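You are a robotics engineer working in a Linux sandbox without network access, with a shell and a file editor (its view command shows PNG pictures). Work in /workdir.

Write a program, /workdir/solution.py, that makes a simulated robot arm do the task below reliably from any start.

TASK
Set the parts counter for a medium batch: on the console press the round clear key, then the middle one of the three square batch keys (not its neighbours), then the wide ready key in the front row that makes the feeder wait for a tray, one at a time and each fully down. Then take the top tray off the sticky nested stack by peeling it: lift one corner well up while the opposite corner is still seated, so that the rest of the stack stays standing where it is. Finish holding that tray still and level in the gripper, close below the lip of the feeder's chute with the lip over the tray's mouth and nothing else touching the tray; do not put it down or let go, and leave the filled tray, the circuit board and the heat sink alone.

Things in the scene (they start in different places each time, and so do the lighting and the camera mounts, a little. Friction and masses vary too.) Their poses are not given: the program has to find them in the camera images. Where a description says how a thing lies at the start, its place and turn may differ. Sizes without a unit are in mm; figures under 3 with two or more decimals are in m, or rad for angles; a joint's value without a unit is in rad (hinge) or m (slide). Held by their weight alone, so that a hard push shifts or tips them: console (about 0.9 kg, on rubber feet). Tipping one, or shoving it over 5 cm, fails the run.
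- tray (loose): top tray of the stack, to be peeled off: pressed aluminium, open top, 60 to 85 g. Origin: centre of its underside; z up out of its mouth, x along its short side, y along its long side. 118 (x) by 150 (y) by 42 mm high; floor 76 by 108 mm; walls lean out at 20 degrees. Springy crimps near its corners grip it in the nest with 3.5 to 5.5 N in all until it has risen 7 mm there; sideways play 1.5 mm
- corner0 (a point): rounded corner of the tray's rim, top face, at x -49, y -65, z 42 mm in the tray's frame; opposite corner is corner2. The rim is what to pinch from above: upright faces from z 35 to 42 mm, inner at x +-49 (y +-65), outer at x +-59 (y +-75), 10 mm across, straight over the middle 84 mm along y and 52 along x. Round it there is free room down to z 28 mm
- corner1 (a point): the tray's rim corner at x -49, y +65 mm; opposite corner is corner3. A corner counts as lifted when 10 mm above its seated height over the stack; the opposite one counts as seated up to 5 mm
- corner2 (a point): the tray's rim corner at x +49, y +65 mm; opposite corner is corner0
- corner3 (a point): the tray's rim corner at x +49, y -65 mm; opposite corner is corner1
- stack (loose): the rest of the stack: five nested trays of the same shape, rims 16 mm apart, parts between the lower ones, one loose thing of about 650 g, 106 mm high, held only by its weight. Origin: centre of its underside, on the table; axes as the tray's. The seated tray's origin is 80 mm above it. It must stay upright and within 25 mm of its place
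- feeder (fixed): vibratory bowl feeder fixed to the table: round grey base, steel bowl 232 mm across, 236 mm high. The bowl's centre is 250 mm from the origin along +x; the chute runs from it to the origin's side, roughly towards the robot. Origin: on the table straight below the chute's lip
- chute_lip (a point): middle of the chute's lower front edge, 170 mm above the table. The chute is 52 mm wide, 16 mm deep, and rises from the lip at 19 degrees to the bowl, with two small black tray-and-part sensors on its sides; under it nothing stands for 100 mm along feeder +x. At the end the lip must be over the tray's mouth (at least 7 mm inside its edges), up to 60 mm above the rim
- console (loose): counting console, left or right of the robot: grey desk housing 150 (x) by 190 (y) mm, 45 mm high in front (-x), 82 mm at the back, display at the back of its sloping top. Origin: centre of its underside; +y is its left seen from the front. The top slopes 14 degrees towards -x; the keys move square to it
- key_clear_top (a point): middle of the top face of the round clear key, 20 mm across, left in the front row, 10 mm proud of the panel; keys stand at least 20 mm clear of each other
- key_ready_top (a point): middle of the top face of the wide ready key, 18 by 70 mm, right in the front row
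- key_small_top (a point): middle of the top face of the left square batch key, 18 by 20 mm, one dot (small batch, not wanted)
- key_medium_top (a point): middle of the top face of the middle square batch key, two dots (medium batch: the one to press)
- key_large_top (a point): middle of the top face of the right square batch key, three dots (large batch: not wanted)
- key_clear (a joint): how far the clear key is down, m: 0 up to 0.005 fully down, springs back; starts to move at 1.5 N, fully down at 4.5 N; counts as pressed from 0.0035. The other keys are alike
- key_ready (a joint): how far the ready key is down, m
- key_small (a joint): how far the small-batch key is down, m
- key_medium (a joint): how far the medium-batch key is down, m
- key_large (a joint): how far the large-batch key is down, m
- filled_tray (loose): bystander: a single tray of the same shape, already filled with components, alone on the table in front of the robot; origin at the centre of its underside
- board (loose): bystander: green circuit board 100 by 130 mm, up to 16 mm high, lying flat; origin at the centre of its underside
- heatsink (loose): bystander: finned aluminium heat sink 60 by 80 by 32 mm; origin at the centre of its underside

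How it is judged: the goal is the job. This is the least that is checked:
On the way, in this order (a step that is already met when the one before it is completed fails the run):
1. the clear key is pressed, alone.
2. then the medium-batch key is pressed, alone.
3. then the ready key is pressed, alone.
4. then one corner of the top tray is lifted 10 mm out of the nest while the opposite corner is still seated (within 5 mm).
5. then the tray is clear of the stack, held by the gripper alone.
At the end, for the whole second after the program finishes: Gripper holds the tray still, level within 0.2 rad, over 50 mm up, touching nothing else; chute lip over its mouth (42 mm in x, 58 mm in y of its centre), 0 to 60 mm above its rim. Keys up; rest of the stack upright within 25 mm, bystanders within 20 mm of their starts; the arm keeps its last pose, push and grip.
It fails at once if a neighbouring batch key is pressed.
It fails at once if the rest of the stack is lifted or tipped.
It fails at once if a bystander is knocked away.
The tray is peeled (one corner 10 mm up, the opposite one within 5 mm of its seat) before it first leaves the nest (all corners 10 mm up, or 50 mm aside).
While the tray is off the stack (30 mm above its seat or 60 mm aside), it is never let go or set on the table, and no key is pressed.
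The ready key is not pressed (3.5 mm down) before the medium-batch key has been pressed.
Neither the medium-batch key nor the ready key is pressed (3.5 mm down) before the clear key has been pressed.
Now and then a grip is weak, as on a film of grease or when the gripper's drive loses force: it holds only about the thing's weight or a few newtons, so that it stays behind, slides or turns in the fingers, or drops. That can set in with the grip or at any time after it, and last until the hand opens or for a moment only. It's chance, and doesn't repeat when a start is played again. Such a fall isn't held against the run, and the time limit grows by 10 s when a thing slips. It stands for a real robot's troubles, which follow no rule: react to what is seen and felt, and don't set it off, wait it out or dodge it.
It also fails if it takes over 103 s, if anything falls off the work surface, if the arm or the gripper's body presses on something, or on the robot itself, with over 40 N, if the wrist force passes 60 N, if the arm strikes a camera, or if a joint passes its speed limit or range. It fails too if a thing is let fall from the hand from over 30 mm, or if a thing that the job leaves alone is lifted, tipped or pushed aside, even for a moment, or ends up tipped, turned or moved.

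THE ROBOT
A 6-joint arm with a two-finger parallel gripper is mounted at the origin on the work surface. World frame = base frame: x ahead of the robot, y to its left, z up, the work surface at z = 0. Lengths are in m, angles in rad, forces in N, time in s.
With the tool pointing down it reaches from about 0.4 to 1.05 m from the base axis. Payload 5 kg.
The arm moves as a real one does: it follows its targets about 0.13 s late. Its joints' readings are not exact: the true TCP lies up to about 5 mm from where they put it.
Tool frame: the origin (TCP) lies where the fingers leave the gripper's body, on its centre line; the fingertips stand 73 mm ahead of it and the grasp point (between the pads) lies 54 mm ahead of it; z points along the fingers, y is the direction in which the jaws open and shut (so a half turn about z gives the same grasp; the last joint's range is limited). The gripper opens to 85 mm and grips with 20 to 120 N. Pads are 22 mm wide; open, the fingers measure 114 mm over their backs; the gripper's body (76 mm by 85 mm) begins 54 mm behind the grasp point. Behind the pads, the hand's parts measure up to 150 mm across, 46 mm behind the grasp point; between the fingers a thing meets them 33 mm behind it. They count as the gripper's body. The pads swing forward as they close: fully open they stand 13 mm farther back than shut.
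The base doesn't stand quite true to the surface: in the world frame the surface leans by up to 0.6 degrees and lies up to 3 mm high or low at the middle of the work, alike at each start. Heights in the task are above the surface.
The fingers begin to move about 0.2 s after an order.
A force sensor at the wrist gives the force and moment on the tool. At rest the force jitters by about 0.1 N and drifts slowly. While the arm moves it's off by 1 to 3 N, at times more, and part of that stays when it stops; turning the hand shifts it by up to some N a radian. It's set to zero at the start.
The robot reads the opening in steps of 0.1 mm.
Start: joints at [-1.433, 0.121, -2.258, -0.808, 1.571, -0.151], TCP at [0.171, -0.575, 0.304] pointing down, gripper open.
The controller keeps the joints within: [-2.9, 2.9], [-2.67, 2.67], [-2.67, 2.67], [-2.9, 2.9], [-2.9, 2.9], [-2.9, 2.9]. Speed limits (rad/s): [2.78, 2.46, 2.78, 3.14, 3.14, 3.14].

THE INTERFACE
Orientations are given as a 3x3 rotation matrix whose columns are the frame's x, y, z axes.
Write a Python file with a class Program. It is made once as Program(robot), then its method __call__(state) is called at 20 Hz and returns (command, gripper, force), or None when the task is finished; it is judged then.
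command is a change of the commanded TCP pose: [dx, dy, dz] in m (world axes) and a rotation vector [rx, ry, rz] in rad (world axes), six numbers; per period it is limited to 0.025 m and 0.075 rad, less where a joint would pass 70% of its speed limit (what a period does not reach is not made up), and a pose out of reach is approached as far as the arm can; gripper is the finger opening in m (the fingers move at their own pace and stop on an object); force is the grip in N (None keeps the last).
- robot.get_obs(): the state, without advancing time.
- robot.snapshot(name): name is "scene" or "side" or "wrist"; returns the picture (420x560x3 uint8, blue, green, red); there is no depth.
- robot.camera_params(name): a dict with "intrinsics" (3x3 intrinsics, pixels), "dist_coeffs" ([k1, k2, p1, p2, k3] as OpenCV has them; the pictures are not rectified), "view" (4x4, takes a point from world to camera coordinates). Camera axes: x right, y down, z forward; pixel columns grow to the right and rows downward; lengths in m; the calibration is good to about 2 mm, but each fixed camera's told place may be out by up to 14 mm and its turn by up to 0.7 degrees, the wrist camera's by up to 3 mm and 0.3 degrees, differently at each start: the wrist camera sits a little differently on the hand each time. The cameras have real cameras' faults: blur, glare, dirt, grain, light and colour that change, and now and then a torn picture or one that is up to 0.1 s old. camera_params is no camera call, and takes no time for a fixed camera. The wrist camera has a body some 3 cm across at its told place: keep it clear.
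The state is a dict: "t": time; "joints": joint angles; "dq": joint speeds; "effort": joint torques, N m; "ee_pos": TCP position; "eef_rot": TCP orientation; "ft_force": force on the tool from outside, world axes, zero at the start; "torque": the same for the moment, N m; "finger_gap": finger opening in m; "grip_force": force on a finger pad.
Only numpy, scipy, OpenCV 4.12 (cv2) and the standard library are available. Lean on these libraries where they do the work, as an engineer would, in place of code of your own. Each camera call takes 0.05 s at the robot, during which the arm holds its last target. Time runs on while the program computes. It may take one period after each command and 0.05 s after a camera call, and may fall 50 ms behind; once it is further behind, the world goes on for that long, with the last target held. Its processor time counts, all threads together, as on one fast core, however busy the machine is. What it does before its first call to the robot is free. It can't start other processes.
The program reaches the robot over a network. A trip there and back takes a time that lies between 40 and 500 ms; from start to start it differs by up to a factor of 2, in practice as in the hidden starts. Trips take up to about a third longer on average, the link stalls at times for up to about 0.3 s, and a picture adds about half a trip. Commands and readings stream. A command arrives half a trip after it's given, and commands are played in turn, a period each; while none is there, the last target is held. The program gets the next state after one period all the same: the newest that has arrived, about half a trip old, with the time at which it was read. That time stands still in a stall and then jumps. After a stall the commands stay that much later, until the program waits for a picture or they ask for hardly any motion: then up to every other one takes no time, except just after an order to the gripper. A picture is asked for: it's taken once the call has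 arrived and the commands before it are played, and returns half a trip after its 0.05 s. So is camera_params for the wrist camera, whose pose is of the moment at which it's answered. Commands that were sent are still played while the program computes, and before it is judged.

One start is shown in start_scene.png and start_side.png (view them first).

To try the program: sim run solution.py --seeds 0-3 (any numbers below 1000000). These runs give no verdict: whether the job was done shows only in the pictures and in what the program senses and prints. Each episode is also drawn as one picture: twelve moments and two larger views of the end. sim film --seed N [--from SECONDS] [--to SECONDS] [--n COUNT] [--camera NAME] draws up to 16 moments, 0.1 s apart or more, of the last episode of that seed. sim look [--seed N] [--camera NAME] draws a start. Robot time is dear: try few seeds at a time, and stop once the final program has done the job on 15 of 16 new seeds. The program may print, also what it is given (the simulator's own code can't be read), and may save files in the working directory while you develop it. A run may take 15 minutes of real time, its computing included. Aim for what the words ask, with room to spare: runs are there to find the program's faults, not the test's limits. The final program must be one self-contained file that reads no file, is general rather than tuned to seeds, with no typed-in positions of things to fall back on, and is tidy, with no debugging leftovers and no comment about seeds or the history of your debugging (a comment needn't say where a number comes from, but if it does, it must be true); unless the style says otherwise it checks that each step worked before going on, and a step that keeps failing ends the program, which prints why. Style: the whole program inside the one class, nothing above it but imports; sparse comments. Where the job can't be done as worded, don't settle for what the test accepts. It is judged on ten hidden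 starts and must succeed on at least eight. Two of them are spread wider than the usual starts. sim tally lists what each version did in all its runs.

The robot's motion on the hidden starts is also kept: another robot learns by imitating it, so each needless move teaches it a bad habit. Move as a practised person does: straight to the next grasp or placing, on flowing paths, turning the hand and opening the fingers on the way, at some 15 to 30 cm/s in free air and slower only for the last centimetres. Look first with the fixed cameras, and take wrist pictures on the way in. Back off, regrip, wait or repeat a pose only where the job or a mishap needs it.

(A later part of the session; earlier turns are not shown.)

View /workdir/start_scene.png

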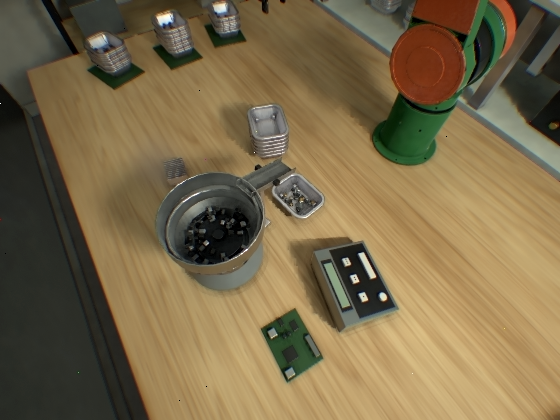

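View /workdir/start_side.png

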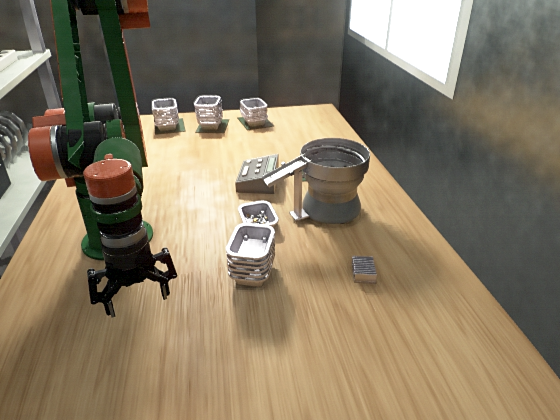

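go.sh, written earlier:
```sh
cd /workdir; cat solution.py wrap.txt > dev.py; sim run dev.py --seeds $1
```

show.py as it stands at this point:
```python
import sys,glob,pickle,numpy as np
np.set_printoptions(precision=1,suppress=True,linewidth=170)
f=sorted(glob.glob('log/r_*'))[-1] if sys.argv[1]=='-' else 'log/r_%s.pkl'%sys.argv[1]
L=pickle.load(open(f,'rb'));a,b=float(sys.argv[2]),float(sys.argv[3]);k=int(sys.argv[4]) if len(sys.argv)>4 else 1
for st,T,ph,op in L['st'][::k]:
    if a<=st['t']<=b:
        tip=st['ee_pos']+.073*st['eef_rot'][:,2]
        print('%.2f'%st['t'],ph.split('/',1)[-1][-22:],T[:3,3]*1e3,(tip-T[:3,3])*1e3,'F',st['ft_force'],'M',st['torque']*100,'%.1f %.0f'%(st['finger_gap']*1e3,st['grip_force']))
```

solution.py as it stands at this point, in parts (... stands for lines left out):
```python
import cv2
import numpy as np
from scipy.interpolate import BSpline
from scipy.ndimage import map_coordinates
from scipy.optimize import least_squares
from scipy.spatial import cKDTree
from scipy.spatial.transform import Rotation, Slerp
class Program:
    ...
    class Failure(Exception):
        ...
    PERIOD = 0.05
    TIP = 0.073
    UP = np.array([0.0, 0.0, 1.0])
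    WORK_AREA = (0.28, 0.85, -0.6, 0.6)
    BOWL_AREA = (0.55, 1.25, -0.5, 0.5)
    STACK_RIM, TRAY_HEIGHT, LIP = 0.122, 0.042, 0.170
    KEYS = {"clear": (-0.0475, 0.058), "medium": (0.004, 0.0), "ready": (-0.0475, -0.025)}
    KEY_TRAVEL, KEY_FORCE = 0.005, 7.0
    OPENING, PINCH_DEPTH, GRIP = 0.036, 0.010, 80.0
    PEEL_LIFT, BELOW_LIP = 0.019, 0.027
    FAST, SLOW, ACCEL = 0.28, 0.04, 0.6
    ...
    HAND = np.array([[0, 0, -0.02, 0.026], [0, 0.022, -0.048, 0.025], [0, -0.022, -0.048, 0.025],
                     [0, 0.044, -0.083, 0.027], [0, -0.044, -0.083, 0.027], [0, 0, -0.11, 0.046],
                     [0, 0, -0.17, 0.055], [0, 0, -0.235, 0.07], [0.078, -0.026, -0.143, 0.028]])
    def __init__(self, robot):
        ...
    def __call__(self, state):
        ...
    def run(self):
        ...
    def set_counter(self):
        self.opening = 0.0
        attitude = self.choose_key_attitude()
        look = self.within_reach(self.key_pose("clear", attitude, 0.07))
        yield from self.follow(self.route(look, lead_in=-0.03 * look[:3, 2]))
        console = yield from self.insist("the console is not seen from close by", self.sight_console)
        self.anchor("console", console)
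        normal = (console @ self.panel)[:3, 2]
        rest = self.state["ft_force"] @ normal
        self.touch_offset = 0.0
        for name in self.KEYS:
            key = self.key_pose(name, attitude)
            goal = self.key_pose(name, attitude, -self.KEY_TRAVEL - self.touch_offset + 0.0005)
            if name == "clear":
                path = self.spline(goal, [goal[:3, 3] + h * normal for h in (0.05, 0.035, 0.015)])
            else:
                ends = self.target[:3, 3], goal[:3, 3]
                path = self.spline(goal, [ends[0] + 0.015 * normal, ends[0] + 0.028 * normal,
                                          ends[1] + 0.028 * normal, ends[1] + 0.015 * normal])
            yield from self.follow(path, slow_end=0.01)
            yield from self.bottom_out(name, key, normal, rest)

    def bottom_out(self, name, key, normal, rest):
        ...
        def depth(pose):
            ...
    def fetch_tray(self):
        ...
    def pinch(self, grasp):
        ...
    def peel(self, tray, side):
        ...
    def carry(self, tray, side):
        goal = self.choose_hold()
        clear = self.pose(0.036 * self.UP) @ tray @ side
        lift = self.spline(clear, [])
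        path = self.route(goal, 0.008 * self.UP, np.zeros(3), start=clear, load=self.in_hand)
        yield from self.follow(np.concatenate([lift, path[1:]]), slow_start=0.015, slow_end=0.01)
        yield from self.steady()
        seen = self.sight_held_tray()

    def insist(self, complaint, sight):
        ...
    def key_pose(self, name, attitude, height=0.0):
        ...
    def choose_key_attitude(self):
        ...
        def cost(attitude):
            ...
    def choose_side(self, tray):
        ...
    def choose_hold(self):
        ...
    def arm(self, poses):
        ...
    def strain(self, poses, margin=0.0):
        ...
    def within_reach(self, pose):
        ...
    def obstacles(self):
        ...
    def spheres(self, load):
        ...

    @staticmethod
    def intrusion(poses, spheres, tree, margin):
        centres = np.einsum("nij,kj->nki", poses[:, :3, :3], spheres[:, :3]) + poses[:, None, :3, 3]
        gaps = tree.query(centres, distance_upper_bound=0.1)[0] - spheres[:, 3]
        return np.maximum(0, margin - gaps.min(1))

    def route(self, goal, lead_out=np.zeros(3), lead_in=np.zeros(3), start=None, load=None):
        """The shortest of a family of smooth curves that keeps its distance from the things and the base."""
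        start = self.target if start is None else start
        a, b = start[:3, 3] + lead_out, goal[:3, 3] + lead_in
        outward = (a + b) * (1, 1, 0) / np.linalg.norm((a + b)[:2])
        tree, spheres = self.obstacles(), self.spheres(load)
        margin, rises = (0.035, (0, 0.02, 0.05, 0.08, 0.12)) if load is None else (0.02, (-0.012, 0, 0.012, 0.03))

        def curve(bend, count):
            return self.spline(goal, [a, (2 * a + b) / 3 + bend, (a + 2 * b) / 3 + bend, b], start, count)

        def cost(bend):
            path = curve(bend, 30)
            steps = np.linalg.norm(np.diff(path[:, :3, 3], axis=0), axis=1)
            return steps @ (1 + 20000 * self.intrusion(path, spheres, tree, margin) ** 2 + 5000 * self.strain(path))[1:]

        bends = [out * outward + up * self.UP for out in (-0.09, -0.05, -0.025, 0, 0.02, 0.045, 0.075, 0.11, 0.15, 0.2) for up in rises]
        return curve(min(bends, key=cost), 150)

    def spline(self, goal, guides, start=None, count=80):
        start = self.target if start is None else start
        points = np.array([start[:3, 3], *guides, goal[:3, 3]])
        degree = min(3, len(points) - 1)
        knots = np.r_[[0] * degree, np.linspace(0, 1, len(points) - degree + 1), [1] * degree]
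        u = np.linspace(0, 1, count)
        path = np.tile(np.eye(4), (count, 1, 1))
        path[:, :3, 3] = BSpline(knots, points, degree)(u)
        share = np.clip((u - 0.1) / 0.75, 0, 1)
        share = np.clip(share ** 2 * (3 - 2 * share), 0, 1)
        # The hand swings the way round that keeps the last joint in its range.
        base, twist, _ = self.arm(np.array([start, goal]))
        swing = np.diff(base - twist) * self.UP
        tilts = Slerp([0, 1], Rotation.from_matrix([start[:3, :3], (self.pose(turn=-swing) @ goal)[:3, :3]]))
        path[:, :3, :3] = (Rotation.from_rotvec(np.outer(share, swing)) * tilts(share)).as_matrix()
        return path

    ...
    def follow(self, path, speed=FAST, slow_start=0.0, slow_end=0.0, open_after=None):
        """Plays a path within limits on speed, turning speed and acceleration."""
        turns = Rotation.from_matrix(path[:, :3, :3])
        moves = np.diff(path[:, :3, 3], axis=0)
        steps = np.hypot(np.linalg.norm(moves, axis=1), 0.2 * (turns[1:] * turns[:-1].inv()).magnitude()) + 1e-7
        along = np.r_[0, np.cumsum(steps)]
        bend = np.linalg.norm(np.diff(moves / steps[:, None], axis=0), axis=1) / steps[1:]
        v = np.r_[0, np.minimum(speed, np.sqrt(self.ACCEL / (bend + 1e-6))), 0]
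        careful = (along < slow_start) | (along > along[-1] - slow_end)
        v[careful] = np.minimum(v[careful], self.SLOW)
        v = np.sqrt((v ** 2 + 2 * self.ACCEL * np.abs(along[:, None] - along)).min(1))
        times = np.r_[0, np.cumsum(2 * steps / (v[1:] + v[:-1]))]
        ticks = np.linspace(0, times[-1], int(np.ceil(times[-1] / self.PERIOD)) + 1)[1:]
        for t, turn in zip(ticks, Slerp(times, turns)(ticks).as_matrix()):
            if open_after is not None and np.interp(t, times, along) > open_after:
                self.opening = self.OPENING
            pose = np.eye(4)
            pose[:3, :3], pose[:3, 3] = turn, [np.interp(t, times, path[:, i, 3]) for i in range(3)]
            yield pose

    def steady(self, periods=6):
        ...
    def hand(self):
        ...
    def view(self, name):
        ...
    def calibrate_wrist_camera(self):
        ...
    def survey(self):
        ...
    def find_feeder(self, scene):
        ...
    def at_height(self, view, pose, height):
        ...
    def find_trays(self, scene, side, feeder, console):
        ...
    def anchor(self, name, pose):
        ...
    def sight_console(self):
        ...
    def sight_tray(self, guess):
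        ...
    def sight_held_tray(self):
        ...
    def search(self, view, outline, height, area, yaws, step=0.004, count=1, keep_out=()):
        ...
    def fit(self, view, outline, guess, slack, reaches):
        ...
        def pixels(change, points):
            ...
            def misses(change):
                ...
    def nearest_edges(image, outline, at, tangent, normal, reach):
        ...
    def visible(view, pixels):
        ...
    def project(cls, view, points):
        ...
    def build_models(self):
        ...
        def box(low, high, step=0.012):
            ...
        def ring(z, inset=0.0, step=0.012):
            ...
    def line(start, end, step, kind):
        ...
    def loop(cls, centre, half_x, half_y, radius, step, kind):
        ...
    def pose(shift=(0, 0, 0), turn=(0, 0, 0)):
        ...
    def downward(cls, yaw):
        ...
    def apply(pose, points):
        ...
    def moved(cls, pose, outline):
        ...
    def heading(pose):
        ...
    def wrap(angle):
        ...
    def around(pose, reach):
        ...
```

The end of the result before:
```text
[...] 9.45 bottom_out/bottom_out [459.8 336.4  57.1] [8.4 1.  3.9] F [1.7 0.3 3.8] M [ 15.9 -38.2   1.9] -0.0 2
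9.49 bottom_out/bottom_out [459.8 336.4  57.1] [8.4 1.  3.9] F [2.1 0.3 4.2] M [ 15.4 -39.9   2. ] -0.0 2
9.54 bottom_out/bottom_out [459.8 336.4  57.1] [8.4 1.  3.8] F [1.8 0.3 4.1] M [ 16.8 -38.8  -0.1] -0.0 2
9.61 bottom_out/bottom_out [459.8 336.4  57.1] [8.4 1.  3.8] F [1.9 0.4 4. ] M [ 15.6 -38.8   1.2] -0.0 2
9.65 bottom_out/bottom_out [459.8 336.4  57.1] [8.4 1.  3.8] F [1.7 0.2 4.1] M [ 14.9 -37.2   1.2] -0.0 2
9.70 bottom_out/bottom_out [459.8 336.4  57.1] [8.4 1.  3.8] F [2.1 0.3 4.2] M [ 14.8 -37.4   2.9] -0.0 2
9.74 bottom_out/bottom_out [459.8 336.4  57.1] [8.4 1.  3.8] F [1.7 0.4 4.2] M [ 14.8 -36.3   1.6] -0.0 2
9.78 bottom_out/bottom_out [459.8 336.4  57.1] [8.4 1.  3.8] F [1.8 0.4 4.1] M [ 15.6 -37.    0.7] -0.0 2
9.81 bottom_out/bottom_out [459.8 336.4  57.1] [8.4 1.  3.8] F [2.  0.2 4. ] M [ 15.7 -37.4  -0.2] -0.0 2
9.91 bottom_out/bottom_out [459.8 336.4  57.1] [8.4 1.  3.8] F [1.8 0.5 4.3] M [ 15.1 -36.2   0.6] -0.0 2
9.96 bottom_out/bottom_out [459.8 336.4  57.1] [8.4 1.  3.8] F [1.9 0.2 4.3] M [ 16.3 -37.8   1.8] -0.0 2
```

```bash
cd /workdir; python3 -c "
import pickle,glob,numpy as np
from solution import Program
from scipy.spatial.transform import Rotation as R
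np.set_printoptions(precision=3,suppress=True)
P=Program(None)
L=pickle.load(open(sorted(glob.glob('log/r_*'))[-1],'rb'))
for st,T,ph,op in L['st'][:135:4]:
  P.state=st;print('%.2f'%st['t'],st['joints'],np.array(P.arm(P.hand())),np.array(P.arm(T)),T[:3,3],R.from_matrix(st['eef_rot']@T[:3,:3].T).as_rotvec())
"
```

```text
0.00 [-1.433  0.121 -2.259 -0.808  1.571 -0.151] [-1.433 -0.151  0.354] [-1.432 -0.15   0.354] [ 0.171 -0.574  0.231] [-0.  0.  0.]
1.68 [-1.433  0.121 -2.259 -0.808  1.571 -0.151] [-1.433 -0.151  0.354] [-1.407 -0.125  0.349] [ 0.184 -0.563  0.235] [-0. -0.  0.]
1.88 [-1.427  0.115 -2.261 -0.805  1.571 -0.144] [-1.427 -0.144  0.353] [-1.348 -0.065  0.338] [ 0.214 -0.536  0.245] [-0.001  0.    -0.001]
2.05 [-1.399  0.087 -2.277 -0.791  1.571 -0.115] [-1.399 -0.115  0.347] [-1.265  0.027  0.328] [ 0.254 -0.499  0.258] [-0.003  0.005  0.009]
2.27 [-1.327  0.017 -2.309 -0.754  1.571 -0.043] [-1.327 -0.043  0.335] [-1.179  0.13   0.321] [ 0.292 -0.461  0.271] [-0.011  0.012  0.025]
2.47 [-1.253 -0.048 -2.331 -0.713  1.577  0.042] [-1.253  0.042  0.327] [-1.09   0.24   0.317] [ 0.329 -0.422  0.282] [-0.016  0.017  0.036]
2.67 [-1.162 -0.114 -2.349 -0.664  1.588  0.149] [-1.162  0.149  0.32 ] [-0.998  0.357  0.314] [ 0.365 -0.381  0.293] [-0.019  0.021  0.045]
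2.88 [-1.073 -0.167 -2.359 -0.623  1.601  0.26 ] [-1.073  0.26   0.316] [-0.904  0.481  0.311] [ 0.399 -0.337  0.301] [-0.022  0.025  0.053]
3.08 [-0.98  -0.209 -2.366 -0.591  1.616  0.379] [-0.98   0.378  0.313] [-0.81   0.611  0.306] [ 0.428 -0.291  0.307] [-0.024  0.029  0.063]
3.26 [-0.894 -0.239 -2.373 -0.576  1.633  0.493] [-0.894  0.492  0.311] [-0.714  0.746  0.296] [ 0.453 -0.243  0.309] [-0.026  0.036  0.074]
3.48 [-0.792 -0.268 -2.389 -0.576  1.653  0.636] [-0.792  0.634  0.304] [-0.616  0.884  0.282] [ 0.472 -0.191  0.307] [-0.024  0.039  0.077]
3.67 [-0.696 -0.29  -2.416 -0.602  1.671  0.774] [-0.696  0.769  0.294] [-0.516  1.024  0.262] [ 0.484 -0.138  0.301] [-0.023  0.039  0.077]
3.83 [-0.618 -0.305 -2.447 -0.639  1.682  0.885] [-0.618  0.879  0.282] [-0.412  1.163  0.241] [ 0.489 -0.084  0.292] [-0.023  0.041  0.08 ]
4.08 [-0.497 -0.317 -2.506 -0.723  1.692  1.058] [-0.497  1.047  0.259] [-0.302  1.303  0.219] [ 0.489 -0.03   0.28 ] [-0.017  0.032  0.063]
4.28 [-0.388 -0.314 -2.564 -0.819  1.693  1.206] [-0.388  1.192  0.236] [-0.187  1.442  0.201] [0.486 0.023 0.265] [-0.013  0.023  0.051]
4.47 [-0.286 -0.291 -2.612 -0.919  1.684  1.336] [-0.286  1.32   0.217] [-0.067  1.582  0.188] [0.479 0.076 0.249] [-0.01   0.018  0.044]
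4.67 [-0.166 -0.236 -2.658 -1.048  1.666  1.482] [-0.166  1.465  0.198] [0.056 1.72  0.182] [0.471 0.128 0.232] [-0.007  0.012  0.034]
4.87 [-0.048 -0.154 -2.673 -1.163  1.643  1.617] [-0.048  1.6    0.193] [0.179 1.853 0.184] [0.462 0.18  0.214] [-0.005  0.011  0.026]
5.08 [ 0.081 -0.04  -2.673 -1.29   1.614  1.757] [0.081 1.743 0.193] [0.299 1.978 0.195] [0.452 0.231 0.194] [-0.003  0.009  0.017]
5.27 [ 0.195  0.074 -2.67  -1.405  1.587  1.879] [0.195 1.868 0.194] [0.41  2.089 0.213] [0.442 0.281 0.172] [-0.001  0.009  0.008]
5.47 [ 0.311  0.199 -2.643 -1.505  1.559  1.996] [0.311 1.988 0.205] [0.495 2.174 0.233] [0.434 0.322 0.149] [-0.001  0.007  0.003]
5.68 [ 0.427  0.332 -2.595 -1.588  1.532  2.108] [0.427 2.104 0.224] [0.526 2.206 0.245] [0.433 0.338 0.133] [-0.001  0.007  0.003]
5.87 [ 0.496  0.431 -2.552 -1.638  1.517  2.174] [0.496 2.171 0.241] [0.527 2.207 0.247] [0.433 0.339 0.13 ] [-0.002  0.009  0.005]
6.07 [ 0.522  0.497 -2.526 -1.676  1.511  2.199] [0.522 2.197 0.251] [0.527 2.207 0.247] [0.433 0.339 0.13 ] [-0.003  0.01   0.005]
6.64 [ 0.519  0.507 -2.52  -1.685  1.509  2.202] [0.519 2.2   0.253] [0.517 2.197 0.252] [0.439 0.337 0.12 ] [-0.001  0.005 -0.   ]
6.85 [ 0.518  0.515 -2.518 -1.692  1.509  2.201] [0.518 2.199 0.254] [0.5   2.179 0.269] [0.452 0.334 0.09 ] [-0.001  0.005 -0.002]
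7.05 [ 0.506  0.57  -2.499 -1.733  1.511  2.188] [0.506 2.185 0.262] [0.497 2.175 0.283] [0.457 0.336 0.068] [-0.     0.001 -0.002]
7.25 [ 0.492  0.697 -2.455 -1.811  1.514  2.176] [0.492 2.173 0.279] [0.497 2.174 0.288] [0.459 0.336 0.06 ] [-0.003  0.007 -0.003]
7.42 [ 0.49   0.769 -2.431 -1.848  1.515  2.173] [0.49  2.171 0.288] [0.496 2.174 0.289] [0.46  0.336 0.057] [-0.008  0.016 -0.002]
7.66 [ 0.49   0.786 -2.418 -1.869  1.516  2.171] [0.49  2.168 0.293] [0.496 2.174 0.289] [0.46  0.336 0.057] [ 0.     0.002 -0.   ]
7.85 [ 0.49   0.794 -2.415 -1.872  1.516  2.171] [0.49  2.168 0.295] [0.496 2.174 0.289] [0.46  0.336 0.057] [-0.001  0.004 -0.   ]
8.04 [ 0.49   0.795 -2.415 -1.872  1.516  2.171] [0.49  2.168 0.295] [0.496 2.174 0.289] [0.46  0.336 0.057] [-0.001  0.005 -0.   ]
8.24 [ 0.49   0.795 -2.415 -1.872  1.516  2.171] [0.49  2.168 0.295] [0.496 2.174 0.289] [0.46  0.336 0.057] [-0.001  0.006 -0.   ]
8.44 [ 0.49   0.796 -2.415 -1.872  1.516  2.171] [0.49  2.168 0.295] [0.496 2.174 0.289] [0.46  0.336 0.057] [-0.002  0.006 -0.   ]
```

```bash
cd /workdir; cat > ed.py <<'E'
import re
class Ed:
    def __init__(s): s.s=open('solution.py').read()
    def sub(s,name,new):
        m=re.search(r'(    @\w+\n)?    def %s\(.*?(?=\n\n    (def |@|# ----))'%name,s.s,re.S);assert m,name
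        s.s=s.s[:m.start()]+new.strip('\n')+s.s[m.end():]
    def rep(s,a,b):
        assert s.s.count(a)==1,(s.s.count(a),a);s.s=s.s.replace(a,b)
    def save(s): open('solution.py','w').write(s.s)
E
python3 - <<'E'
from ed import Ed
e=Ed()
e.sub('route','''
    def route(self, goal, lead_out=np.zeros(3), lead_in=np.zeros(3), start=None, load=None):
        """A short smooth curve round the base that stays within reach and keeps its distance from the things."""
        start = self.target if start is None else start
        ends = np.array([start[:3, 3] + lead_out, goal[:3, 3] + lead_in])
        polar = np.c_[np.arctan2(ends[:, 1], ends[:, 0]), np.hypot(ends[:, 0], ends[:, 1]), ends[:, 2]]
        u = np.linspace(0, 1, 6)[:, None]
        angle, radius, height = (polar[0] + u * (polar[1] - polar[0])).T
        bumps = 6.75 * np.c_[u * (1 - u) ** 2, u ** 2 * (1 - u)]
        tree, spheres = self.obstacles(), self.spheres(load)
        margin = 0.04 if load is None else 0.02

        def curve(bends, count):
            r, z = radius + bumps @ bends[:2], height + bumps @ bends[2:]
            return self.spline(goal, np.c_[r * np.cos(angle), r * np.sin(angle), z], start, count)

        def cost(bends):
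            path = curve(bends, 36)
            steps = np.linalg.norm(np.diff(path[:, :3, 3], axis=0), axis=1)
            trouble = 20000 * self.intrusion(path, spheres, tree, margin) ** 2 + 200000 * self.strain(path, 0.006) ** 2
            return steps @ (1 + trouble[1:]) + 2 * bends @ bends

        bends = np.zeros(4)
        best = cost(bends)
        for size in (0.06, 0.03, 0.03, 0.015, 0.015, 0.007):
            for nudge in size * np.vstack([np.eye(4), -np.eye(4)]):
                trial = cost(bends + nudge)
                if trial < best:
                    best, bends = trial, bends + nudge
        return curve(bends, 150)
''')
e.rep('''        ticks = np.linspace(0, times[-1], int(np.ceil(times[-1] / self.PERIOD)) + 1)[1:]
        for t, turn in zip(ticks, Slerp(times, turns)(ticks).as_matrix()):
            if open_after is not None and np.interp(t, times, along) > open_after:''','''        reached = np.interp(np.arange(self.PERIOD, times[-1] + self.PERIOD, self.PERIOD), times, along)
        # Averaging over one swing of the arm keeps it from ringing.
        reached = np.convolve(np.pad(reached, 6, constant_values=(0, along[-1])), np.ones(7) / 7, "valid").clip(0, along[-1])
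        for s, turn in zip(reached, Slerp(along, turns)(reached).as_matrix()):
            if open_after is not None and s > open_after:''')
e.rep("np.interp(t, times, path[:, i, 3])","np.interp(s, along, path[:, i, 3])")
e.rep("slow_end=0.01)\n            yield from self.bottom","slow_end=0.012)\n            yield from self.bottom")
e.save()
E
bash go.sh 7; python3 show.py - 5.6 9.5
```

```text
seed 7: ran (29.17 s, 0.57 s of it while the program computed)
  peaks (forces smoothed over 0.04 s; joint_speed as a share of its limit): {'wrist_N': 20.71, 'joint_speed': 0.32}
  printed:
    6.6 sight_console sup 0.98 d [ 0.8 -0.4 -1.3] [ 0.  -0.1  0. ] pos [519.5 292.1  -1.3] gap 0.0 F 0
    clear offset -0.9 ticks 24
    medium offset -0.5 ticks 35
    ready offset -0.3 ticks 40
    19.6 sight_tray sup 0.93 d [ 2.1 -0.1 -3.4] [ 0.  -0.   0.1] pos [ 531.7 -341.1  117.2] gap 36.0 F 0
    23.3 sight_held_tray sup 1.00 d [-0.1  0.3 -2.6] [0.5 0.3 0. ] pos [ 531.8 -341.   124.5] gap 6.7 F 79
    27.2 sight_held_tray sup 0.77 d [ 0.1  0.4 -2.7] [ 0.4  0.4 -0.1] pos [643.9  95.  138.4] gap 6.7 F 79
    Done: the tray is held under the chute.
    r_2229071.pkl t=26.9
seed 7 drawn, picture: /workdir/pics/film_21_7.png
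1 run
5.61 follow [432.3 337.5 135.4] [ 18.4 -56.2  23.7] F [ 0.3 -0.1 -1.3] M [-4.3 17.3 -1.3] 0.0 0
5.69 follow [432.4 338.5 133. ] [ 10.9 -38.7  23.1] F [ 0.2 -0.5 -0.8] M [-3.5 17.3 -0.5] 0.0 0
5.74 follow [432.7 338.8 131.4] [  6.8 -29.2  22.4] F [-0.9 -0.   0.3] M [-2.7 17.1 -0.3] 0.0 0
5.78 follow [432.9 339.  130.5] [  3.8 -22.1  21.2] F [-1.4 -0.4  1.1] M [-2.1 18.9  0.2] 0.0 0
5.83 follow [432.9 339.1 130. ] [  1.1 -14.8  18.7] F [-1.5 -0.6  0.8] M [-2.6 19.8  2. ] 0.0 0
5.88 follow [433.  339.1 129.8] [-0.6 -9.9 16.2] F [-0.5  0.5  1.2] M [-0.8 19.4  1.8] 0.0 0
5.93 follow [433.  339.1 129.8] [-1.7 -5.  12. ] F [-1.3 -0.7 -0.6] M [-1.  19.8 -0.6] 0.0 0
5.99 insist/steady [433.  339.1 129.8] [-1.9 -2.4  7.5] F [-0.5 -0.2  0.3] M [-2.3 17.8  0.9] 0.0 0
6.03 insist/steady [433.  339.1 129.8] [-1.8 -1.8  5. ] F [-0.1  0.   0.3] M [-4.  17.2 -0.7] 0.0 0
6.08 insist/steady [433.  339.1 129.8] [-1.5 -1.6  1.7] F [-0.  -0.5 -0.4] M [-6.3 15.5 -1.4] 0.0 0
6.12 insist/steady [433.  339.1 129.8] [-1.4 -1.6 -0.6] F [-0.2 -0.3 -0.6] M [-4.9 17.2  0.4] 0.0 0
6.18 insist/steady [433.  339.1 129.8] [-1.3 -1.7 -1.7] F [-0.2 -0.  -0.5] M [-6.  17.2  1. ] 0.0 0
6.22 insist/steady [433.  339.1 129.8] [-1.  -1.6 -1.4] F [-0.4 -0.2  0.2] M [-4.5 15.9 -0.4] 0.0 0
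6.25 follow [433.1 339.1 129.6] [-1.  -1.5 -0.9] F [-0.4 -0.1  0.4] M [-6.6 16.6 -0.2] 0.0 0
6.72 follow [433.3 339.  129.3] [ 0.3 -0.6  1.9] F [-0.  -0.4  0.4] M [-5.7 16.1 -0. ] 0.0 0
6.77 follow [433.8 338.8 128.4] [-0.3 -0.4  2.5] F [-0.1 -0.5  0.4] M [-5.7 17.4 -0.2] 0.0 0
6.82 follow [434.6 338.5 127. ] [-1.3 -0.1  3.7] F [ 0.1 -0.5  0.4] M [-7.4 15.9 -0.2] 0.0 0
6.87 follow [435.9 338.  124.7] [-2.6  0.5  5.8] F [-0.3 -0.2  0.4] M [-6.4 16.2 -0.5] 0.0 0
6.92 follow [437.7 337.3 121.3] [-4.6  1.3  9. ] F [ 0.  -0.3  0.3] M [-7.  16.4 -0.6] 0.0 0
6.97 follow [440.1 336.4 116.8] [-7.   2.2 13.5] F [-0.1 -0.4  0.4] M [-5.6 16.9 -0. ] 0.0 0
7.02 follow [442.9 335.4 111.3] [-9.7  3.2 19. ] F [-0.1 -0.4  0.5] M [-6.5 18.4 -0.8] 0.0 0
7.08 follow [445.9 334.5 104.9] [-12.4   4.3  25.3] F [-0.1 -0.5  0.5] M [-5.8 17.9 -1.2] 0.0 0
7.12 follow [448.6 334.   97.9] [-14.7   4.9  31.9] F [-0.3 -0.5  0.6] M [-4.7 17.6 -1. ] 0.0 0
7.17 follow [450.6 334.2  90.8] [-15.8   4.6  38.1] F [-0.6 -0.3  0.6] M [-4.9 17.8  1.3] 0.0 0
7.22 follow [452.2 334.6  84.1] [-15.9   3.8  43.1] F [-0.3 -0.1  1. ] M [-3.7 18.1 -0.1] 0.0 0
7.27 follow [453.6 335.   78.3] [-15.3   2.7  46.1] F [-0.1 -0.3  1.3] M [-6.7 18.3 -1.5] 0.0 0
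7.32 follow [454.8 335.3  73.5] [-14.    1.6  46.7] F [-0.   0.2  1.3] M [-6.  17.1 -0.2] 0.0 0
7.35 follow [455.7 335.5  69.6] [-13.2   0.8  47.1] F [0.7 0.5 0.6] M [-5.4 16.6  0.2] 0.0 0
7.39 follow [456.5 335.7  66.5] [-11.6  -0.2  45.1] F [-0.2 -0.3 -0.1] M [-6.1 16.3  0.2] 0.0 0
7.43 follow [457.1 335.9  64. ] [-10.   -1.1  41.9] F [-0.2 -1.2  0.6] M [-6.9 14.3 -0.1] 0.0 0
7.52 follow [457.6 336.   62. ] [-7. -2. 31.] F [-0.2 -0.6  0.5] M [-5.5 16.2 -1.9] 0.0 0
7.57 follow [458.  336.1  60.3] [-6.1 -2.3 24.7] F [ 0.3 -0.5  0.8] M [-5.9 14.5 -0.8] 0.0 0
7.62 follow [458.3 336.2  58.9] [-5.4 -2.5 17.5] F [ 0.7  0.5 -0.7] M [-6.2 16.  -0.7] 0.0 0
7.67 follow [458.6 336.3  57.8] [-5.1 -2.5 12.5] F [ 0.5  0.3 -0.8] M [-5.4 16.3  0.3] 0.0 0
7.70 follow [458.8 336.3  57. ] [-5.  -2.5 10.8] F [ 0.1  0.  -0.2] M [-6.7 18.7 -0.3] 0.0 0
7.75 follow [458.9 336.3  56.4] [-4.5 -2.4  7.4] F [ 0.2 -0.2 -1. ] M [-4.1 18.2  0. ] 0.0 0
7.80 follow [459.  336.4  56.2] [-3.9 -2.1  5.3] F [ 0.1 -0.1  0.2] M [-5.6 18.4 -1. ] 0.0 0
7.87 follow [459.  336.4  56.1] [-2.7 -1.5  4.3] F [-1.7 -0.9  1.6] M [-20.4  45.3  -1.1] 0.0 1
7.92 bottom_out/bottom_out [459.  336.4  56.1] [-1.7 -1.   4.3] F [-2.3 -1.2  1.7] M [-20.4  48.1  -1.3] 0.0 1
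7.97 bottom_out/bottom_out [459.  336.4  56.1] [-0.6 -0.5  4.4] F [-2.4 -1.3  2.5] M [-19.   47.3  -0.3] 0.0 1
8.01 bottom_out/bottom_out [459.  336.4  56.1] [-0.1 -0.2  4.4] F [-2.6 -1.6  2.2] M [-20.7  51.9  -1.9] 0.0 1
8.07 bottom_out/bottom_out [459.  336.4  56.1] [ 0.4 -0.   3.9] F [-2.7 -1.5  2.1] M [-23.5  58.8  -0.7] 0.0 1
8.12 bottom_out/bottom_out [459.  336.4  56.1] [0.6 0.  3.2] F [-2.4 -0.7  2.5] M [-9.6 42.7  0.2] 0.0 1
8.17 bottom_out/bottom_out [459.  336.4  56.1] [0.6 0.  2.5] F [0.9 1.2 3.6] M [ 31.7 -27.3   4.4] -0.0 2
8.22 bottom_out/bottom_out [459.  336.4  56.1] [ 0.6 -0.   2. ] F [1.7 1.  4.3] M [ 32.3 -38.6   3.5] -0.0 2
8.26 bottom_out/bottom_out [459.  336.4  56.1] [ 0.6 -0.1  1.6] F [1.7 0.7 4.6] M [ 30.6 -39.9   4.9] -0.0 2
8.31 bottom_out/bottom_out [459.  336.4  56.1] [ 0.5 -0.1  1.4] F [1.7 0.6 4.7] M [ 30.5 -41.2   3.7] -0.0 2
8.35 bottom_out/bottom_out [459.  336.4  56.1] [ 0.5 -0.1  1.4] F [2.  0.9 4.5] M [ 34.4 -42.2   3.7] -0.0 2
8.41 bottom_out/bottom_out [459.  336.4  56.1] [ 0.5 -0.2  1.4] F [1.7 1.3 4.8] M [ 34.6 -40.8   3.6] -0.0 2
8.46 bottom_out/bottom_out [459.  336.4  56.1] [ 0.5 -0.2  1.4] F [2.  1.  4.9] M [ 35.7 -42.1   4.5] -0.0 2
8.51 bottom_out/bottom_out [459.  336.4  56.1] [ 0.5 -0.2  1.4] F [1.9 1.2 5.1] M [ 37.2 -45.8   4.4] -0.0 2
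8.56 bottom_out/bottom_out [459.  336.4  56.1] [ 0.4 -0.2  1.3] F [2.2 0.7 5. ] M [ 29.3 -44.3   4.1] -0.0 2
8.62 bottom_out/bottom_out [459.  336.4  56.1] [ 0.4 -0.2  1.2] F [2.1 0.7 5.2] M [ 27.3 -47.1   2.4] -0.0 2
8.68 bottom_out/bottom_out [459.  336.4  55.9] [ 0.3 -0.3  1.2] F [2.2 0.6 5.1] M [ 24.7 -48.9   1.3] -0.0 2
8.72 bottom_out/bottom_out [459.  336.4  55.9] [ 0.2 -0.3  1.1] F [2.4 0.5 5.3] M [ 22.6 -48.8   0.6] -0.0 2
8.77 bottom_out/bottom_out [459.1 336.4  55.7] [ 0.1 -0.3  1.2] F [2.  0.  5.1] M [ 23.4 -48.7   1.6] -0.0 2
8.82 bottom_out/bottom_out [459.1 336.4  55.7] [ 0.1 -0.3  1.1] F [2.2 0.5 5.3] M [ 22.8 -49.1   1.5] -0.0 2
8.87 bottom_out/bottom_out [459.1 336.4  55.7] [ 0.1 -0.3  1.1] F [2.3 0.6 5.1] M [ 24.2 -53.    0.2] -0.0 2
8.92 bottom_out/bottom_out [459.1 336.4  55.7] [ 0.1 -0.3  1.1] F [2.4 0.6 5.1] M [ 26.2 -55.    1.5] -0.0 2
8.97 bottom_out/bottom_out [459.1 336.4  55.7] [ 0.1 -0.4  1.1] F [2.4 0.7 5.1] M [ 25.5 -53.6   1.9] -0.0 2
9.03 bottom_out/bottom_out [459.1 336.4  55.5] [-0.  -0.4  1.1] F [2.5 1.2 5.9] M [ 31.4 -61.7   2.1] -0.0 2
9.07 bottom_out/bottom_out [459.1 336.4  55.5] [-0.1 -0.4  1. ] F [3.5 2.2 9.7] M [ 53.6 -94.9   6.7] -0.0 4
9.12 follow [459.1 336.4  55.6] [ 0.  -0.4  0.9] F [ 2.4  1.3 10. ] M [ 42.5 -77.4   4.9] -0.0 4
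9.17 follow [459.  336.4  56.1] [ 0.1 -0.3  0.4] F [ 1.4  0.8 11. ] M [ 32.1 -63.9   3.3] -0.0 5
9.21 follow [458.8 336.3  57. ] [ 0.4 -0.3 -0.5] F [ 0.7  0.7 12.1] M [ 29.7 -58.    2.4] -0.0 6
9.28 follow [458.4 336.2  58.7] [ 0.8 -0.2 -2.2] F [ 0.6  0.3 12.1] M [ 25.4 -56.2   2.3] -0.0 6
9.32 follow [457.8 336.   61. ] [ 1.3 -0.  -4.6] F [ 0.6  0.5 12.2] M [ 27.2 -56.9   2.5] -0.0 6
9.36 follow [457.2 335.8  64. ] [ 1.9  0.2 -7.5] F [ 0.7  0.5 12.9] M [ 31.3 -61.8   4.2] -0.0 6
9.42 follow [456.6 335.4  67.6] [  2.5   0.7 -11.2] F [ 0.7  0.7 13.2] M [ 33.4 -65.5   2.3] -0.0 6
9.47 follow [456.5 334.5  71.9] [  2.6   1.5 -15.5] F [ 0.9  0.5 13.1] M [ 32.3 -64.8   4.4] -0.0 6
```

View /workdir/pics/film_21_7.png

```bash
cd /workdir; python3 show.py - 10.2 11.9 2; echo;  python3 show.py - 18.6 24.5 2
cat > fits.py <<'E'
import sys,glob,pickle,numpy as np,cv2
from solution import Program as P
fs=sys.argv[1:] or [sorted(glob.glob('log/r_*'))[-1][6:-4]]
ims=[]
for f in fs:
  L=pickle.load(open('log/r_%s.pkl'%f,'rb'))
  for who,i,view,o,g,p,sup in L['fits']:
    if not who.startswith('sight'): continue
    im=L['pics'][i][1].copy();view['image']=im;u=P.project(view,P.apply(p,o[:,:3]))
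    for a,v in zip(u,P.visible(view,u)): cv2.circle(im,tuple(np.round(a).astype(int)),1,(0,0,255) if v else (255,0,0),-1)
    cv2.putText(im,'%s %s %.2f t=%.1f'%(f,who,sup,L['pics'][i][2]['t']),(5,15),0,.5,(0,255,255));ims.append(im)
  ims+=[p[1] for p in L['pics'][-2:]]
while len(ims)%3: ims.append(ims[0]*0)
cv2.imwrite('a.png',np.vstack([np.hstack(ims[i:i+3]) for i in range(0,len(ims),3)]))
E
python3 fits.py
```

View /workdir/a.png

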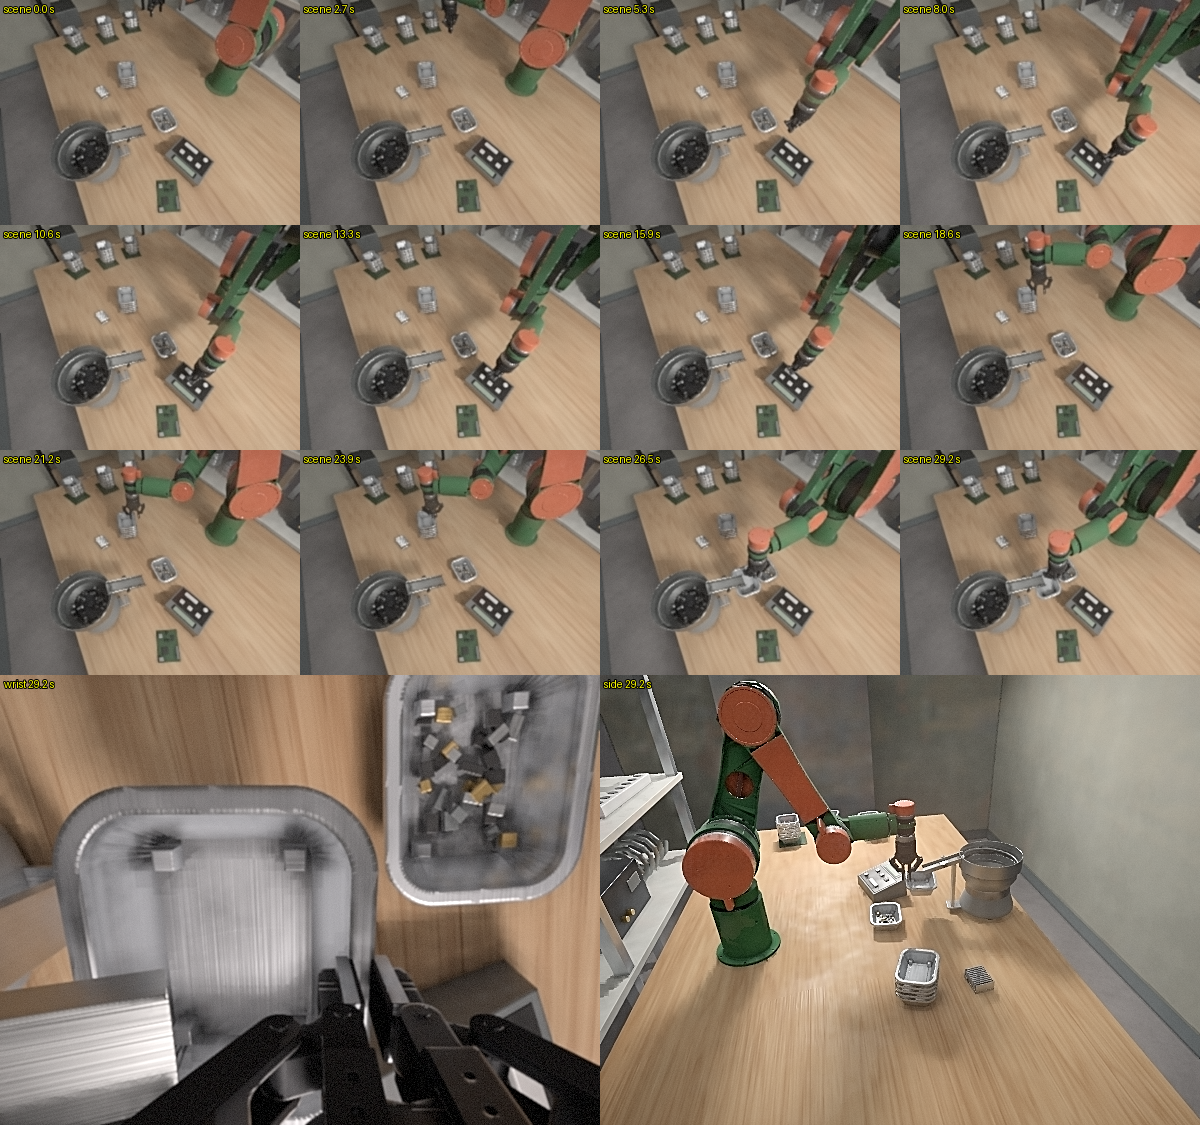

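```text
10.24 follow [520.  292.3  75.9] [-20.1   9.3  15.8] F [ 0.1 -0.1  0.1] M [-6.5 15.   0.1] 0.0 0
10.37 follow [520.9 292.4  72.7] [-7.9  1.6 18. ] F [-0.5 -0.6  0.9] M [-6.9 12.1 -1.5] 0.0 0
10.46 follow [521.4 292.6  70.6] [-3.8 -0.6 15.5] F [ 0.7 -0.7  0.8] M [-5.8 13.1 -1.3] 0.0 0
10.56 follow [521.6 292.6  69.6] [-3.1 -0.9  8.9] F [-0.3 -0.3  1.2] M [-5.8 17.2 -1.1] 0.0 0
10.67 follow [521.7 292.6  69.4] [-3.2 -0.9  2.5] F [1.  0.1 2.7] M [  3.6 -18.1  -1.5] 0.0 1
10.77 bottom_out/bottom_out [521.7 292.7  69.2] [-2.4 -0.6  0.6] F [-3.7 -2.   2.7] M [-28.4  70.5  -1.6] 0.0 2
10.87 bottom_out/bottom_out [521.8 292.7  69. ] [-1.3 -0.1  0.9] F [-3.7 -1.6  3. ] M [-23.7  70.5  -1.4] 0.0 2
10.97 bottom_out/bottom_out [521.8 292.7  69. ] [-0.4  0.1  1.5] F [-3.3 -0.5  2.6] M [-8.9 69.9  2.9] 0.0 2
11.05 bottom_out/bottom_out [521.8 292.7  69. ] [-0.1  0.1  1.7] F [-3.3  0.2  2.6] M [ 3.5 69.4  5.3] 0.0 2
11.17 bottom_out/bottom_out [521.8 292.7  69. ] [0.1 0.  1.5] F [-3.5  1.3  3. ] M [29.4 66.9 11.4] 0.0 2
11.26 bottom_out/bottom_out [521.8 292.7  69. ] [ 0.1 -0.   1.1] F [-1.7  2.6  3.6] M [62.2 32.2 15.8] 0.0 2
11.37 bottom_out/bottom_out [521.9 292.7  68.6] [ 0.1 -0.1  1.2] F [-0.8  2.9  3.9] M [66.4 13.5 17. ] 0.0 2
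11.37 bottom_out/bottom_out [521.9 292.7  68.6] [ 0.1 -0.1  1.2] F [-0.8  2.9  3.9] M [66.4 13.5 17. ] 0.0 2
11.37 bottom_out/bottom_out [521.9 292.7  68.6] [ 0.1 -0.1  1.2] F [-0.8  2.9  3.9] M [66.4 13.5 17. ] 0.0 2
11.67 bottom_out/bottom_out [521.9 292.7  68.6] [ 0.1 -0.2  1.2] F [-1.1  3.2  3.8] M [74.  24.5 19.7] 0.0 2
11.77 bottom_out/bottom_out [521.9 292.7  68.6] [ 0.1 -0.2  1.2] F [-1.   2.6  3.7] M [70.3 25.  17.7] 0.0 2
11.87 bottom_out/bottom_out [521.9 292.7  68.4] [-0.  -0.3  1.1] F [0.8 2.2 4.4] M [ 53.1 -21.7  11. ] -0.0 2

18.67 follow [ 487.2 -301.1  187.3] [ 3.4 62.1  4.6] F [ 1.1 -0.1 -1.1] M [-3.7  0.7 -0.8] 36.0 0
18.75 follow [ 487.  -304.1  183.1] [ 2.4 45.1 10.5] F [ 0.5 -1.7  0.1] M [-4.8  1.8  0. ] 36.0 0
18.87 follow [ 487.  -304.4  181.1] [ 1.1 22.5 12.8] F [ 0.9 -1.1  1.9] M [-4.8 -0.4  0.2] 36.0 0
18.93 follow [ 487.  -304.5  180.7] [ 0.6 14.1 11.8] F [-0.3 -0.7  1.7] M [-5.4  1.5  0. ] 36.0 0
19.07 insist/steady [ 487.  -304.5  180.7] [-0.1  2.6  4.7] F [ 0.2 -0.9  0. ] M [-5.1 -1.4 -1. ] 36.0 0
19.16 insist/steady [ 487.  -304.5  180.7] [-0.6  1.6  0.4] F [ 0.6 -1.2 -0.3] M [-2.   0.5  0.5] 36.0 0
19.27 insist/steady [ 487.  -304.5  180.7] [-0.4  1.3 -1.1] F [-0.1 -0.8  0.1] M [-1.  -0.4  0.5] 36.0 0
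19.68 pinch/follow [ 486.9 -304.8  180.2] [0.1 0.3 1.5] F [-0.1 -0.3 -0.3] M [-1.4  0.7 -1.3] 36.0 0
19.77 pinch/follow [ 486.3 -306.4  178.1] [0.7 1.5 3.9] F [-0.3 -0.5 -0.4] M [-0.2  0.8 -1.3] 36.0 0
19.88 pinch/follow [ 485.1 -310.   172.8] [2.  5.1 9.1] F [-0.1 -0.1 -0.3] M [-0.6  0.3 -2. ] 36.0 0
19.98 pinch/follow [ 483.3 -315.5  163.9] [ 3.7 10.3 17.5] F [-0.3 -0.5 -0. ] M [-2.1  0.6 -1.8] 36.0 0
20.08 pinch/follow [ 481.6 -320.7  151.6] [ 5.3 14.1 28.6] F [ 0.1 -0.1  0.7] M [ 1.5 -0.7 -0.1] 36.0 0
20.19 pinch/follow [ 481.2 -321.7  138.5] [ 4.9 11.6 37.8] F [0.8 0.4 1. ] M [ 1.5  0.2 -0.2] 36.0 0
20.27 pinch/follow [ 481.2 -321.7  128.3] [ 3.8  7.8 42.4] F [0.1 0.4 0.8] M [-1.4 -0.9 -0.3] 36.0 0
20.38 pinch/follow [ 481.2 -321.7  121. ] [ 1.5  1.5 36.2] F [ 0.  -0.4  0.1] M [-4.3  2.2 -0.5] 36.0 0
20.49 pinch/follow [ 481.2 -321.7  116.2] [ 0.2 -1.3 26. ] F [-0.2 -1.   0.3] M [-3.5 -0.5  0.4] 36.0 0
20.58 pinch/follow [ 481.2 -321.7  112.4] [-0.3 -1.3 19.3] F [-0.1 -1.3 -0.4] M [-2.1 -0.8 -0.8] 36.0 0
20.68 pinch/follow [ 481.2 -321.7  109.5] [-0.4 -1.2 14.4] F [ 0.  -0.8 -0.1] M [-2.6  1.5 -0.5] 36.0 0
20.78 pinch/follow [ 481.2 -321.7  107.8] [-0.7 -0.9 10. ] F [ 0.1 -0.6  0.1] M [-1.9  0.1 -0.7] 36.0 0
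20.88 pinch/follow [ 481.2 -321.7  107.3] [-0.4 -1.2  7.7] F [-0.1 -0.5  0.3] M [-2.  -0.1  0.3] 36.0 0
20.96 pinch [ 481.2 -321.7  107.2] [ 0.1 -1.3  6.2] F [ 0.  -0.5  0.2] M [-1.7  0.8 -0.9] 36.0 0
21.08 pinch [ 481.2 -321.7  107.2] [ 0.2 -1.   3.1] F [ 0.  -0.6 -0.1] M [-0.9  1.2 -0.6] 36.0 0
21.18 pinch [ 481.2 -321.7  107.2] [ 0.1 -0.7  1.4] F [ 0.1 -0.7  0.2] M [-1.4  0.2 -1.9] 36.0 0
21.26 pinch [ 481.2 -321.7  107.2] [ 0.  -0.6  0.8] F [ 0.  -0.9  0.2] M [-2.9 -0.1 -0.6] 36.0 0
21.38 pinch [ 481.2 -321.7  107.2] [-0.  -0.5  0.8] F [ 0.1 -0.8  0.2] M [-2.6  0.9 -1.2] 34.6 0
21.48 pinch [ 481.2 -321.7  107.2] [-0.  -0.5  0.8] F [-0.  -0.5  0.2] M [-2.3 -0.5 -0.9] 20.2 0
21.58 peel/follow [ 481.2 -321.7  107.3] [ 0.1 -0.6  0.8] F [-0.5 -0.2  6.8] M [8.6 7.4 1.5] 6.7 82
21.68 peel/follow [ 481.2 -321.7  107.7] [ 0.1 -0.6  0.4] F [-0.2 -0.1  2.9] M [ 9.1  2.8 -0.7] 6.7 80
21.78 peel/follow [ 481.1 -321.8  108.6] [ 0.2 -0.5 -0.5] F [-0.5 -0.7  2.6] M [-4.2  8.2 -1. ] 6.7 80
21.88 peel/follow [ 481.1 -321.8  110. ] [ 0.3 -0.5 -1.9] F [-0.6 -1.5  2.4] M [-17.5  11.7  -1.5] 6.7 80
21.99 peel/follow [ 481.  -321.9  111.7] [ 0.3 -0.1 -3.8] F [-0.6 -2.5  8.9] M [-44.2  -0.6  -4.1] 6.7 81
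22.02 peel/follow [ 480.9 -321.9  113.5] [ 0.1  0.1 -5.7] F [ 0.6 -3.   9. ] M [-52.9 -28.9  -6.7] 6.7 81
22.18 peel/follow [ 480.9 -321.9  115.2] [-0.8  0.9 -7.2] F [ 1.6 -1.8  2.4] M [-20.3 -49.5  -3.7] 6.7 80
22.25 peel/follow [ 480.9 -321.9  116.9] [-0.9  1.1 -8. ] F [ 1.4 -1.  -0.2] M [ -2.1 -34.2  -3.3] 6.7 80
22.38 peel/follow [ 480.9 -321.9  118.5] [-0.3  0.5 -7.2] F [ 0.9 -0.2 -0.6] M [ 20.6 -22.7   6.4] 6.7 79
22.48 peel/follow [ 480.9 -321.9  119.7] [-0.5  0.2 -7.1] F [ 0.8 -0.5 -0.8] M [ 16.7 -26.8   3.9] 6.7 79
22.59 peel/follow [ 480.9 -321.9  120.4] [-0.2 -0.1 -5.3] F [ 0.1 -0.4 -0.7] M [12.3 -0.6  0.3] 6.7 79
22.68 peel/follow [ 480.9 -321.9  120.6] [-0.  -0.3 -3.5] F [ 0.5 -0.6 -1.7] M [ 7.4 -5.9  0.4] 6.7 79
22.79 peel/steady [ 480.9 -321.9  120.6] [ 0.2 -0.4 -1.4] F [-0.  -0.2 -0.8] M [ 7.5  5.1 -0.2] 6.7 79
22.86 peel/steady [ 480.9 -321.9  120.6] [ 0.3 -0.4 -0.4] F [-0.4  0.  -0.8] M [9.4 4.8 2.1] 6.7 79
22.99 peel/steady [ 480.9 -321.9  120.6] [ 0.3 -0.4  0.6] F [-0.1 -0.7 -0.6] M [ 5.2 -4.8 -0.4] 6.7 79
23.46 carry/follow [ 480.9 -321.9  121. ] [-0.2 -0.4 -0.1] F [-0.  -0.6 -1.1] M [ 6.1 -5.  -0.2] 6.7 79
23.56 carry/follow [ 480.9 -321.9  122.7] [-0.2 -0.4 -1.7] F [-0.  -0.6 -1. ] M [ 6.6 -3.  -0.3] 6.7 79
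23.67 carry/follow [ 481.  -321.9  125.1] [-0.3 -0.4 -4.2] F [ 0.1 -0.8 -1. ] M [ 6.  -5.3 -0. ] 6.7 79
23.77 carry/follow [ 481.  -321.9  127.4] [-0.3 -0.4 -6.3] F [ 0.1 -0.5 -1. ] M [ 5.  -4.8 -1.5] 6.7 79
23.87 carry/follow [ 481.  -321.8  129.5] [-0.3 -0.3 -7.7] F [ 0.2 -0.6 -1.2] M [ 5.7 -6.5  0.2] 6.7 79
23.95 carry/follow [ 481.1 -321.8  132.2] [-0.1 -0.4 -8.5] F [-0.2 -0.7 -1.8] M [ 6.6 -3.7 -0.6] 6.7 79
24.04 carry/follow [ 481.1 -321.8  135.4] [ 1.4 -0.6 -8.1] F [ 0.3 -1.  -0.8] M [ 2.  -6.6 -0. ] 6.7 79
24.17 carry/follow [ 481.2 -321.7  141.1] [  1.4  -1.  -10.4] F [ 0.4 -1.2 -0.2] M [ 4.2 -3.1  0.8] 6.7 79
24.27 carry/follow [ 482.3 -317.3  147.4] [ -0.6  -4.9 -15. ] F [ 0.7 -0.1 -0.4] M [ 4.  -0.4 -0.5] 6.7 79
24.37 carry/follow [ 484.8 -306.8  150.6] [ -3.8 -15.2 -16.5] F [-0.  -0.8 -0.6] M [2.4 1.5 0.7] 6.7 79
24.46 carry/follow [ 488.4 -291.1  153.3] [ -8.3 -31.  -16.3] F [-0.4 -1.7 -1. ] M [-0.5  3.9 -0.6] 6.7 79
```

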